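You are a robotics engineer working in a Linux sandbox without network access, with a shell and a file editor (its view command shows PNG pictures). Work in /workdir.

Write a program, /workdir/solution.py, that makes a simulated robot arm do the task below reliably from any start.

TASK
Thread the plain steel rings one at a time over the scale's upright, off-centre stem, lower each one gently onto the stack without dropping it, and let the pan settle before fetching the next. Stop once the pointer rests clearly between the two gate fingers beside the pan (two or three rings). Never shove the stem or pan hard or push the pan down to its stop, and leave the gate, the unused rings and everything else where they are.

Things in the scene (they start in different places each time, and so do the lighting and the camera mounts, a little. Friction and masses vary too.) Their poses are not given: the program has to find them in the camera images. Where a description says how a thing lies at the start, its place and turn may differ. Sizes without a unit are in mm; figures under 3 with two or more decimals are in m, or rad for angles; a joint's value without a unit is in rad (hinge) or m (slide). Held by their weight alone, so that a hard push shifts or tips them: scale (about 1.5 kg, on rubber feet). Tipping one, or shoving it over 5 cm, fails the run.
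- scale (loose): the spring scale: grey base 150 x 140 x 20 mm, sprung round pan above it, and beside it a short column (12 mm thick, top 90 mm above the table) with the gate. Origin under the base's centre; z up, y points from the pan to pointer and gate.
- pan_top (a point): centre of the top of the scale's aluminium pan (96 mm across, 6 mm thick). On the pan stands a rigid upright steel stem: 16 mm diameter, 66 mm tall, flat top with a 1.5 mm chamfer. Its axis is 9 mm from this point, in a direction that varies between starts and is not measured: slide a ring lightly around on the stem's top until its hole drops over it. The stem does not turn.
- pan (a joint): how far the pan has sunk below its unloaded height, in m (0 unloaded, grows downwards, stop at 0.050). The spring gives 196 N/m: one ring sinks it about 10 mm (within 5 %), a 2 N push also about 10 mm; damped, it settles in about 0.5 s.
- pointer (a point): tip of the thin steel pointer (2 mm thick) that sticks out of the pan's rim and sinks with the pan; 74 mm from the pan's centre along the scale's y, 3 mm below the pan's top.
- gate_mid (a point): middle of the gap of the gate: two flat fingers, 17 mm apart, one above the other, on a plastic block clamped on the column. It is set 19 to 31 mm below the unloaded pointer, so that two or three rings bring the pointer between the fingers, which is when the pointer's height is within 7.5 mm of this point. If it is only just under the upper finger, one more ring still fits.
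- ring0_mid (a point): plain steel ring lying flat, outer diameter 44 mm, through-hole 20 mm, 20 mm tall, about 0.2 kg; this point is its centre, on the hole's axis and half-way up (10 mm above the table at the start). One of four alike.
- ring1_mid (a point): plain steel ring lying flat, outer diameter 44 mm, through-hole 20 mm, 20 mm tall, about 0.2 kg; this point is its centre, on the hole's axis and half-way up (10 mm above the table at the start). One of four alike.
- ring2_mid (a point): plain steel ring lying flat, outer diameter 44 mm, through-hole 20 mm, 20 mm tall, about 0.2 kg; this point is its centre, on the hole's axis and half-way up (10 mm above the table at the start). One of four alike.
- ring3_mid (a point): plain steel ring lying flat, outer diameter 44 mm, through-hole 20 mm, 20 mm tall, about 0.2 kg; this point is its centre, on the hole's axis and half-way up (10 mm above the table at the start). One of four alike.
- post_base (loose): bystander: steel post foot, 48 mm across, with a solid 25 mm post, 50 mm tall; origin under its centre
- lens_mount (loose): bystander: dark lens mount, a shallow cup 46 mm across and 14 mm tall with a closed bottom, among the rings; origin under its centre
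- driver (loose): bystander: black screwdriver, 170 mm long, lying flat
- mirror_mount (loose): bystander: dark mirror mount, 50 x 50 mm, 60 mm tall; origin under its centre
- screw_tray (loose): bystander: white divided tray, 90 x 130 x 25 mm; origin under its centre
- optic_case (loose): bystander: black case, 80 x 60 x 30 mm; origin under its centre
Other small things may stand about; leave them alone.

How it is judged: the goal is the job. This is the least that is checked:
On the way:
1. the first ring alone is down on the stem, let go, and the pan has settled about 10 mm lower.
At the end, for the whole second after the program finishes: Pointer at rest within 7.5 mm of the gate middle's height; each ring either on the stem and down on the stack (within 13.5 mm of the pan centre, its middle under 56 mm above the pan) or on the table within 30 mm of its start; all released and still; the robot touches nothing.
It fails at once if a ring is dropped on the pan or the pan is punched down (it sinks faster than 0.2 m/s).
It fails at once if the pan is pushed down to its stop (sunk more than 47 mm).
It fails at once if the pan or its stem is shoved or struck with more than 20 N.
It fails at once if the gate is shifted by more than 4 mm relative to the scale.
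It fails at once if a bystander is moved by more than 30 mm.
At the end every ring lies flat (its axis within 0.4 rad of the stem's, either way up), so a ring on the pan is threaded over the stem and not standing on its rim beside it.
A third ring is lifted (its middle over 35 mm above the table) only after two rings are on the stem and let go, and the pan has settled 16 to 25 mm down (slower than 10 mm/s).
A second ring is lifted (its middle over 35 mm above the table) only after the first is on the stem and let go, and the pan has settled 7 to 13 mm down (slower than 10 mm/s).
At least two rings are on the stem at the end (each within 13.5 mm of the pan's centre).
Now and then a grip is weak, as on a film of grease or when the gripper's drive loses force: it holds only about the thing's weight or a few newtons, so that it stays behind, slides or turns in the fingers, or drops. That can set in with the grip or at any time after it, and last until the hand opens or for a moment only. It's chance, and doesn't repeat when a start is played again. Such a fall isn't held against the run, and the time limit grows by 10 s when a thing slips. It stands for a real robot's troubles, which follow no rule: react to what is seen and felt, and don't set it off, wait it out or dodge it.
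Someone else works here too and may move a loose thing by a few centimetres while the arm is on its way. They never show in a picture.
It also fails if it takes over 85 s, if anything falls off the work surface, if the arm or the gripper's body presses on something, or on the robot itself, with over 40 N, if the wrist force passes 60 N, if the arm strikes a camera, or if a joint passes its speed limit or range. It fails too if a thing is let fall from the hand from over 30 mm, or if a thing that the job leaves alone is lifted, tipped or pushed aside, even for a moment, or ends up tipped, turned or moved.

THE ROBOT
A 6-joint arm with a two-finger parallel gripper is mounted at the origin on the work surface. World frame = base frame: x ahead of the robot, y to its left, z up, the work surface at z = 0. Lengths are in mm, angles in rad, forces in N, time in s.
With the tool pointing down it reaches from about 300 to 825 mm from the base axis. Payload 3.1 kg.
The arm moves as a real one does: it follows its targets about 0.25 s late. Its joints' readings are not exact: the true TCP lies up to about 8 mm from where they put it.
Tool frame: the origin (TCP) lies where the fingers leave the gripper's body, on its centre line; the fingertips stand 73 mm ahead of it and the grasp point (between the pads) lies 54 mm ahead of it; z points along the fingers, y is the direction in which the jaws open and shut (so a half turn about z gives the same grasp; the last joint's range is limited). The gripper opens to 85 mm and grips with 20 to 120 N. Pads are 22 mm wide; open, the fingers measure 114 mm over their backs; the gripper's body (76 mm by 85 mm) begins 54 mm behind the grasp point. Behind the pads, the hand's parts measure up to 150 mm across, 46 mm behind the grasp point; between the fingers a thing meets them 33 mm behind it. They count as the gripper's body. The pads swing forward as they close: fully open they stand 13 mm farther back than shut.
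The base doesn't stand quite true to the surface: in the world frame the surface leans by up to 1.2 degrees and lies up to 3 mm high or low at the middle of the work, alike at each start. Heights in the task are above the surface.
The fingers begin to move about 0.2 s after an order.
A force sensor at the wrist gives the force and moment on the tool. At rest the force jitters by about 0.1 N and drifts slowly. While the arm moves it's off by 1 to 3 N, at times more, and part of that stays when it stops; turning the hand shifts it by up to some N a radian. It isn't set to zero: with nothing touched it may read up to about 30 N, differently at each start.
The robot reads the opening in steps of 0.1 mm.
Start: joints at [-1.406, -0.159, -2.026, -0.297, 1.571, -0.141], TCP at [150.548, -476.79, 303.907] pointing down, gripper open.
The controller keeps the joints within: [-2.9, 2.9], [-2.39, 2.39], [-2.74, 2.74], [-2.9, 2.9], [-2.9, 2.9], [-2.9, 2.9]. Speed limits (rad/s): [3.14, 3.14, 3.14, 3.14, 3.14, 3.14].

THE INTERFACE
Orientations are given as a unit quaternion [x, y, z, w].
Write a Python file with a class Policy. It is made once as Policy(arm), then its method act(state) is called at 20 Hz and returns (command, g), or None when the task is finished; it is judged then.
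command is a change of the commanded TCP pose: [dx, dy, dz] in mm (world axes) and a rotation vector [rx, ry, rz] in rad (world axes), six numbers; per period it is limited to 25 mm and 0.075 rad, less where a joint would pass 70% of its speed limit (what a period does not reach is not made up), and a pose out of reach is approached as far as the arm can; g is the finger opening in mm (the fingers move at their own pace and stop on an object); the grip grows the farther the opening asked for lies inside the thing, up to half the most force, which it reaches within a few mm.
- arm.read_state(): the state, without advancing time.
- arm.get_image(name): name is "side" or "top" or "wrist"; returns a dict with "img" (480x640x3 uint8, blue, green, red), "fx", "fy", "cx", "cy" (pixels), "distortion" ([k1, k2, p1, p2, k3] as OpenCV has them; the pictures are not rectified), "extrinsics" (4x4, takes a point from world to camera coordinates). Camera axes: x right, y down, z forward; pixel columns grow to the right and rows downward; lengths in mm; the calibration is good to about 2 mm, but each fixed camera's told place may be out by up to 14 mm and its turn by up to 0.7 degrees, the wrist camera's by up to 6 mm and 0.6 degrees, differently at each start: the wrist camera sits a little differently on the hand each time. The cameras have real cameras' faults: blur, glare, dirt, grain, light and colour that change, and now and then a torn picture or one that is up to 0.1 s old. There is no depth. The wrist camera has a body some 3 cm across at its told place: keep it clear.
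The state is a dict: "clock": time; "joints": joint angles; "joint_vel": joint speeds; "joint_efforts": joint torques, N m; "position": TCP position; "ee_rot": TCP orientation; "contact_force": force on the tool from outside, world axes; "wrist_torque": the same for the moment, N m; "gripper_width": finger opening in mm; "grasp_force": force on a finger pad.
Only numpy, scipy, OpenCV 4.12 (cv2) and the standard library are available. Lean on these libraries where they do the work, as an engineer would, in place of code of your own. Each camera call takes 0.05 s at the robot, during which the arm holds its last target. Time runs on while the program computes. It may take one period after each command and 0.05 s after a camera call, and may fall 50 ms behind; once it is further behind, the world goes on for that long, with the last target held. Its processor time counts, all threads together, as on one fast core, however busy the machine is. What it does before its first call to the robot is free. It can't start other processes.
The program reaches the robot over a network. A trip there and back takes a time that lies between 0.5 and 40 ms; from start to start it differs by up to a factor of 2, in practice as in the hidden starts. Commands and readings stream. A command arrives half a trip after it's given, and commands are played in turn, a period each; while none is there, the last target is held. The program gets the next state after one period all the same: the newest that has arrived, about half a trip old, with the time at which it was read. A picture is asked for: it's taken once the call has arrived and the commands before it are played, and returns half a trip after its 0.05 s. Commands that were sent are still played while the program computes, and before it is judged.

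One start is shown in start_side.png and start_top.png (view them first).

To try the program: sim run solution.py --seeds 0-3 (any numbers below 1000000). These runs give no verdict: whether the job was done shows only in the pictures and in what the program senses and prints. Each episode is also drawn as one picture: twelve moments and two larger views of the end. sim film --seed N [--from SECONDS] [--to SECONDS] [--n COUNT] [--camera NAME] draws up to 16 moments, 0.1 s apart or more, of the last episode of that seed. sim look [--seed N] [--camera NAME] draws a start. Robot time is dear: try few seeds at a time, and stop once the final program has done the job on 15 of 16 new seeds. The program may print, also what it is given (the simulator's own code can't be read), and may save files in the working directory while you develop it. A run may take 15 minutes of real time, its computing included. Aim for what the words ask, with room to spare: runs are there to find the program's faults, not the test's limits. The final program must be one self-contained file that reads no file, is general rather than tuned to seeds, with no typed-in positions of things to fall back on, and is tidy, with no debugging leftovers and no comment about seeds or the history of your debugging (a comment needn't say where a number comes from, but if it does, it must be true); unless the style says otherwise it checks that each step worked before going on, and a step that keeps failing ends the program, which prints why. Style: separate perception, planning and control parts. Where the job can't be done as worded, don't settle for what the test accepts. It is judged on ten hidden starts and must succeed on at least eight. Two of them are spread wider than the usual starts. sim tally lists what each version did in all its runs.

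View /workdir/start_side.png

View /workdir/start_top.png

```bash
cd /workdir; ls -la; sim --help; sim run --help; sim look --help; sim film --help; nproc; python3 -c "import cv2,scipy;print(cv2.__version__,scipy.__version__)"; python3 -c "import matplotlib"
```

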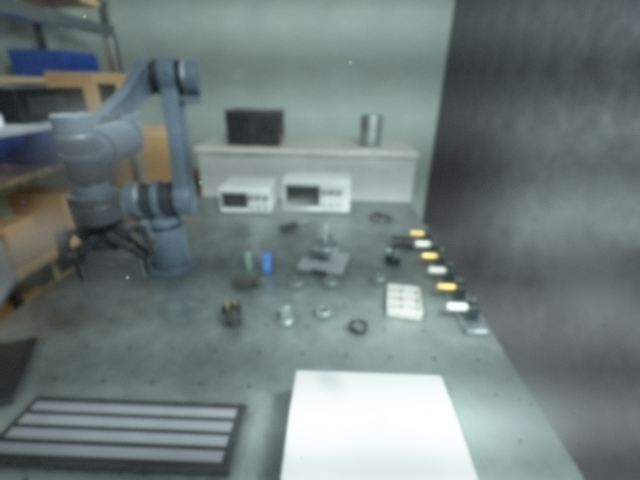

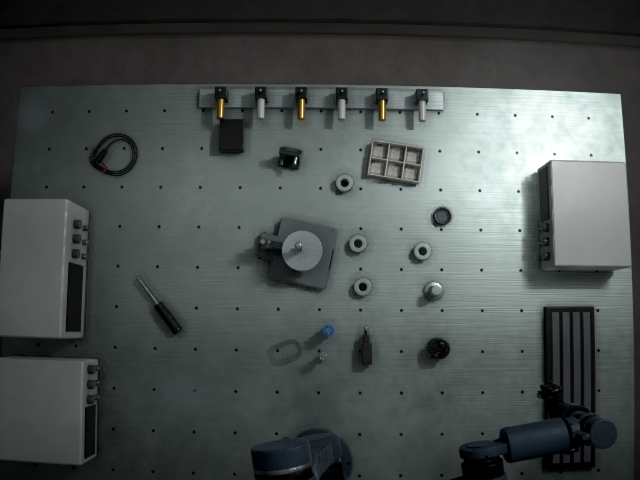

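```text
total 660
drwxr-xr-x  3 agent agent   4096 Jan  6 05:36 .
drwxr-xr-x 23 root  root    4096 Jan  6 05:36 ..
drwxr-xr-x  2 agent agent   4096 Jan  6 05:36 pics
-rw-r--r--  1 agent agent 334386 Jan  1  1970 start_side.png
-rw-r--r--  1 agent agent 324386 Jan  1  1970 start_top.png
usage: sim [-h] {run,look,film,tally} ...

positional arguments:
  {run,look,film,tally}

options:
  -h, --help            show this help message and exit
usage: sim run [-h] [--seeds SEEDS] [--film] program

positional arguments:
  program

options:
  -h, --help     show this help message and exit
  --seeds SEEDS
  --film
usage: sim look [-h] [--seed SEED] [--camera CAMERA]

options:
  -h, --help       show this help message and exit
  --seed SEED
  --camera CAMERA
usage: sim film [-h] [--seed SEED] [--from START] [--to STOP] [--n N]
                [--camera CAMERA]

options:
  -h, --help       show this help message and exit
  --seed SEED
  --from START
  --to STOP
  --n N
  --camera CAMERA
4
4.12.0 1.16.1
Traceback (most recent call last):
  File "<string>", line 1, in <module>
    import matplotlib
ModuleNotFoundError: No module named 'matplotlib'
```

```bash
cd /workdir; for s in 0 1 2 3 4 5; do sim look --seed $s --camera top; done; sim look --seed 0 --camera wrist; sim look --seed 1 --camera side; ls pics; sim tally
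```

```text
picture: /workdir/pics/look_1.png
picture: /workdir/pics/look_2.png
picture: /workdir/pics/look_3.png
picture: /workdir/pics/look_4.png
picture: /workdir/pics/look_5.png
picture: /workdir/pics/look_6.png
picture: /workdir/pics/look_7.png
picture: /workdir/pics/look_8.png
look_1.png
look_2.png
look_3.png
look_4.png
look_5.png
look_6.png
look_7.png
look_8.png
no runs yet
```

```bash
cd /workdir; cat > mont.py <<E
import cv2,sys,numpy as np
out,n=sys.argv[1],int(sys.argv[2]);ims=[cv2.imread(f) for f in sys.argv[3:]]
while len(ims)%n: ims.append(ims[0]*0)
cv2.imwrite(out,np.vstack([np.hstack(ims[i:i+n]) for i in range(0,len(ims),n)]))
E
python3 -c "import cv2;print(cv2.imread('pics/look_1.png').shape)"; python3 mont.py m.png 3 pics/look_?.png
```

View /workdir/m.png

```text
(480, 640, 3)
```

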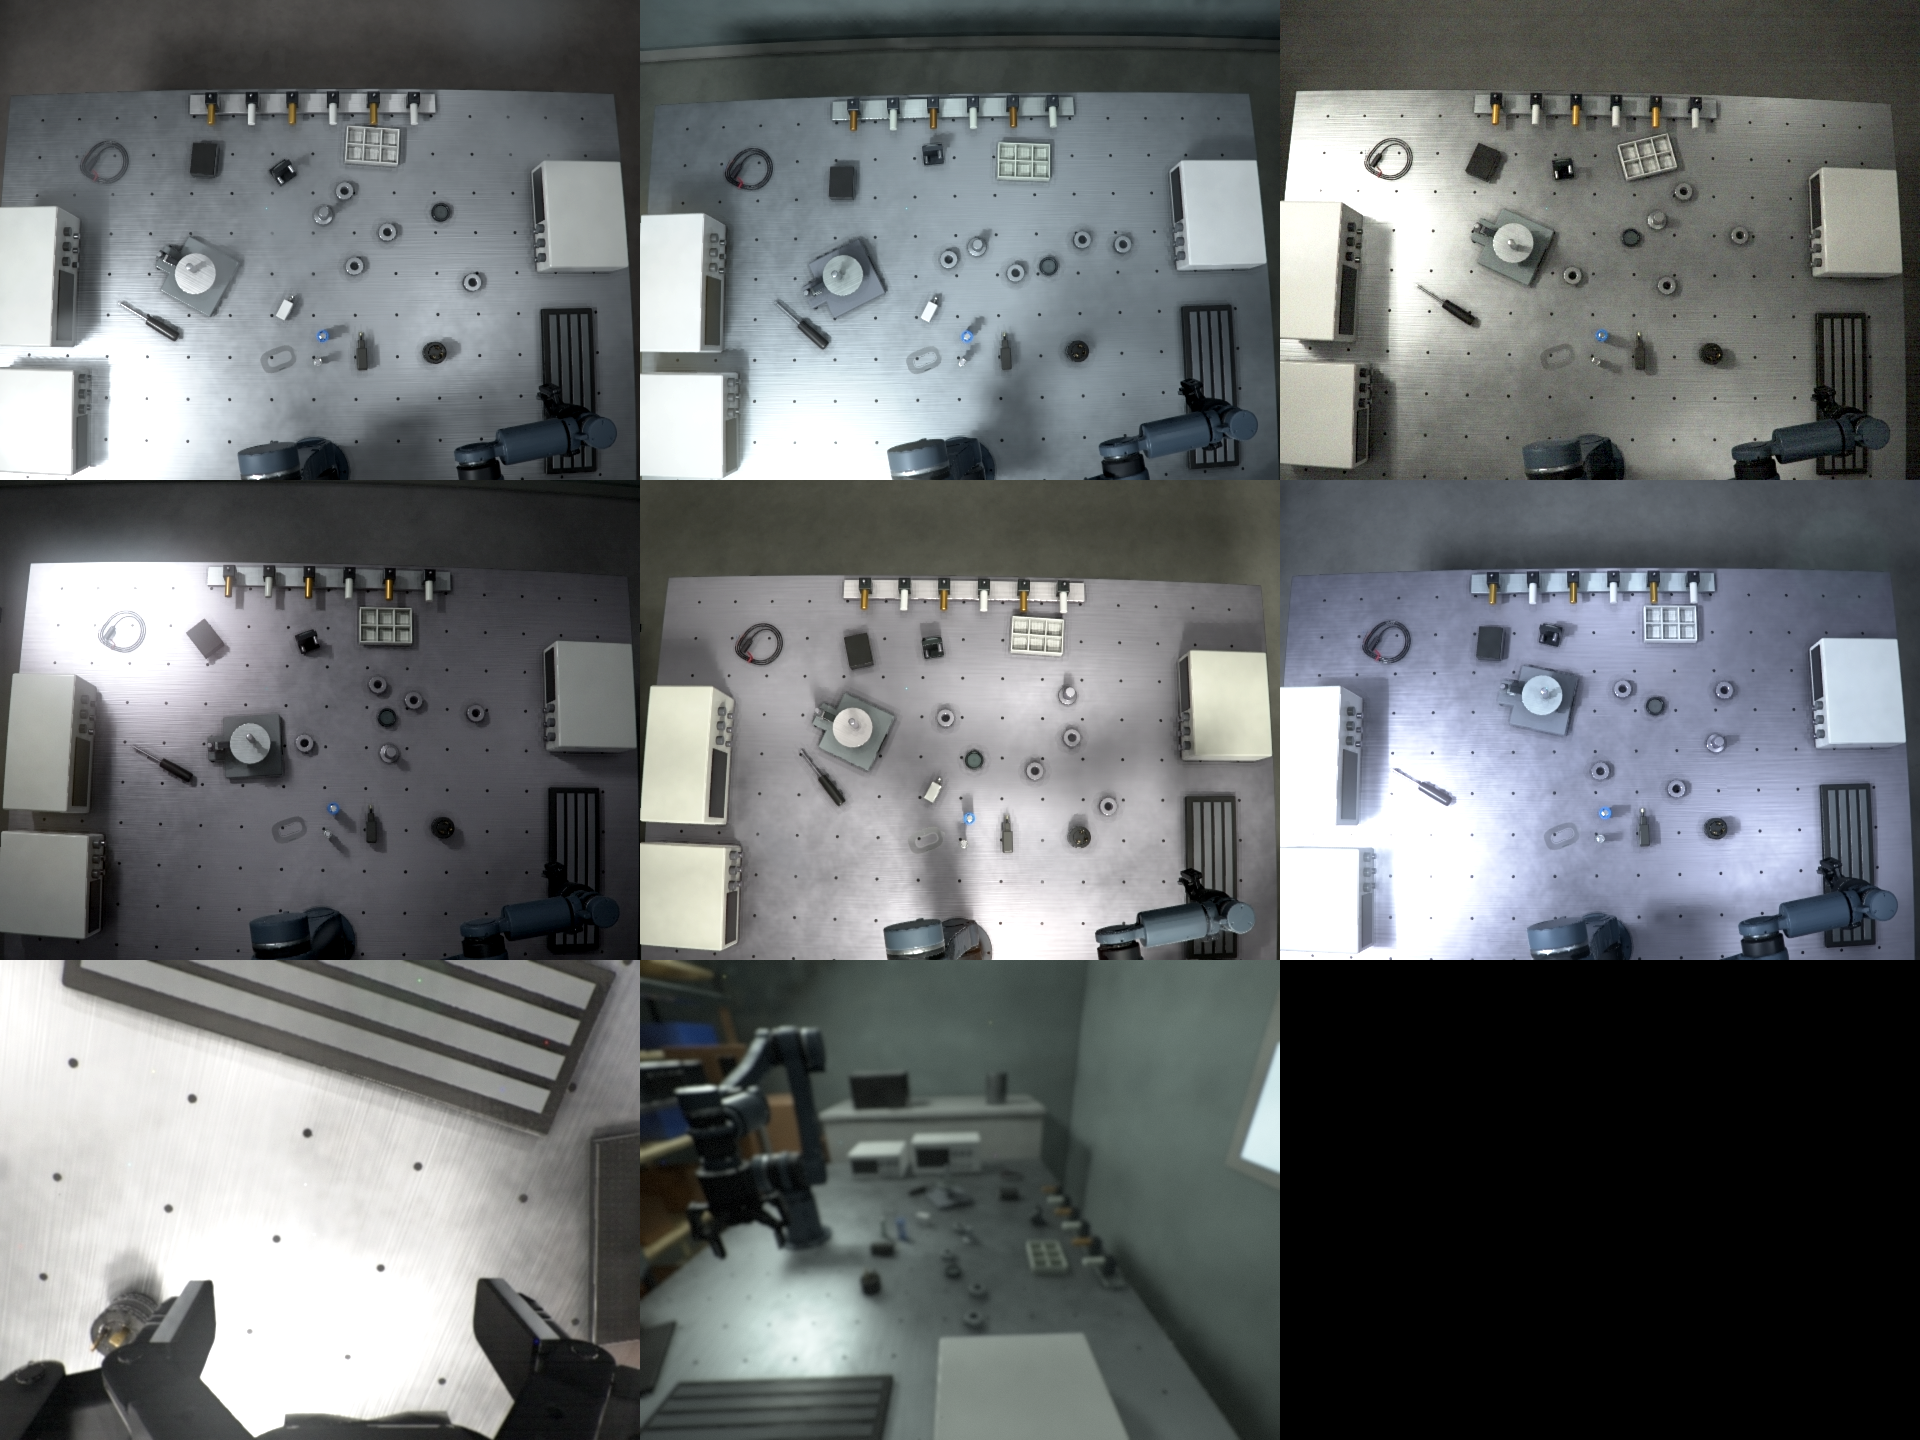

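```bash
cd /workdir; mkdir -p d; cat > e0.py <<E
import numpy as np,pickle,time,os
np.set_printoptions(precision=3,suppress=True)
class Policy:
    def __init__(s,arm): s.arm=arm
    def act(s,st):
        print(st)
        o={'st':st}
        for n in ('top','side','wrist'):
            d=s.arm.get_image(n);o[n]=d
            print(n,{k:v for k,v in d.items() if k not in('img','extrinsics')});print(np.linalg.inv(d['extrinsics']))
        pickle.dump(o,open('d/e0_%d.pkl'%len(os.listdir('d')),'wb'))
        return None
E
sim run e0.py --seeds 0-1; ls d
```

```text
seed 0: ran (1.47 s)
  peaks (forces smoothed over 0.04 s; joint_speed as a share of its limit): {'wrist_N': 0.02, 'joint_speed': 0.0}
  printed:
    {'clock': 0.0, 'joints': array([-1.408, -0.159, -2.026, -0.289,  1.573, -0.141]), 'joint_vel': array([-0.   , -0.001, -0.   , -0.   , -0.001,  0.   ]), 'joint_efforts': array([  0.146, -23.727,  27.607,  -4.606,   0.004,   0.005]), 'position': array([ 149.66 , -475.772,  302.14 ]), 'ee_rot': array([ 0.806, -0.592, -0.002, -0.004]), 'contact_force': array([ 2.398,  4.615, -7.73 ]), 'wrist_torque': array([ 0.156, -0.009,  0.044]), 'grasp_force': 0.0, 'gripper_width': 85.36200000000001}
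    top {'fx': 676.6, 'fy': 676.6, 'cx': 313.0, 'cy': 246.1, 'distortion': array([-0.174,  0.   ,  0.   ,  0.   ,  0.   ])}
    [[  -0.013   -0.99     0.138  317.217]
     [  -1.       0.012   -0.005    9.457]
     [   0.004   -0.138   -0.99  1629.797]
     [   0.       0.       0.       1.   ]]
    side {'fx': 350.32, 'fy': 350.32, 'cx': 325.26, 'cy': 249.58, 'distortion': array([0., 0., 0., 0., 0.])}
    [[    1.       -0.006     0.004   526.994]
     [   -0.006    -0.421     0.907 -1031.044]
     [   -0.004    -0.907    -0.421   552.123]
     [    0.        0.        0.        1.   ]]
    wrist {'fx': 432.4, 'fy': 432.2, 'cx': 320.5, 'cy': 239.9, 'distortion': array([-0.028,  0.018,  0.   ,  0.   ,  0.   ])}
    [[  -0.954   -0.289   -0.078  175.104]
     [  -0.299    0.917    0.263 -540.288]
     [  -0.004    0.274   -0.962  371.331]
     [   0.       0.       0.       1.   ]]
seed 1: ran (1.46 s)
  peaks (forces smoothed over 0.04 s; joint_speed as a share of its limit): {'wrist_N': 0.02, 'joint_speed': 0.0}
  printed:
    {'clock': 0.0, 'joints': array([-1.408, -0.159, -2.026, -0.289,  1.573, -0.141]), 'joint_vel': array([-0.001, -0.001,  0.   , -0.   ,  0.   ,  0.001]), 'joint_efforts': array([  0.149, -23.744,  27.613,  -4.604,   0.018,   0.012]), 'position': array([ 149.663, -475.77 ,  302.134]), 'ee_rot': array([ 0.806, -0.592, -0.002, -0.004]), 'contact_force': array([ 0.689, -4.396, -1.993]), 'wrist_torque': array([0.02 , 0.003, 0.015]), 'grasp_force': 0.0, 'gripper_width': 85.36200000000001}
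    top {'fx': 676.6, 'fy': 676.6, 'cx': 313.0, 'cy': 246.1, 'distortion': array([-0.174,  0.   ,  0.   ,  0.   ,  0.   ])}
    [[  -0.02    -0.989    0.145  289.93 ]
     [  -1.       0.021    0.004   23.098]
     [  -0.007   -0.145   -0.989 1644.668]
     [   0.       0.       0.       1.   ]]
    side {'fx': 350.32, 'fy': 350.32, 'cx': 325.26, 'cy': 249.58, 'distortion': array([0., 0., 0., 0., 0.])}
    [[    0.999    -0.042     0.006   526.9  ]
     [   -0.024    -0.437     0.899 -1017.497]
     [   -0.036    -0.898    -0.438   567.46 ]
     [    0.        0.        0.        1.   ]]
    wrist {'fx': 432.4, 'fy': 432.2, 'cx': 320.5, 'cy': 239.9, 'distortion': array([-0.028,  0.018,  0.   ,  0.   ,  0.   ])}
    [[  -0.954   -0.289   -0.078  175.106]
     [  -0.299    0.917    0.263 -540.287]
     [  -0.004    0.274   -0.962  371.328]
     [   0.       0.       0.       1.   ]]
2 run
e0_0.pkl
e0_1.pkl
```

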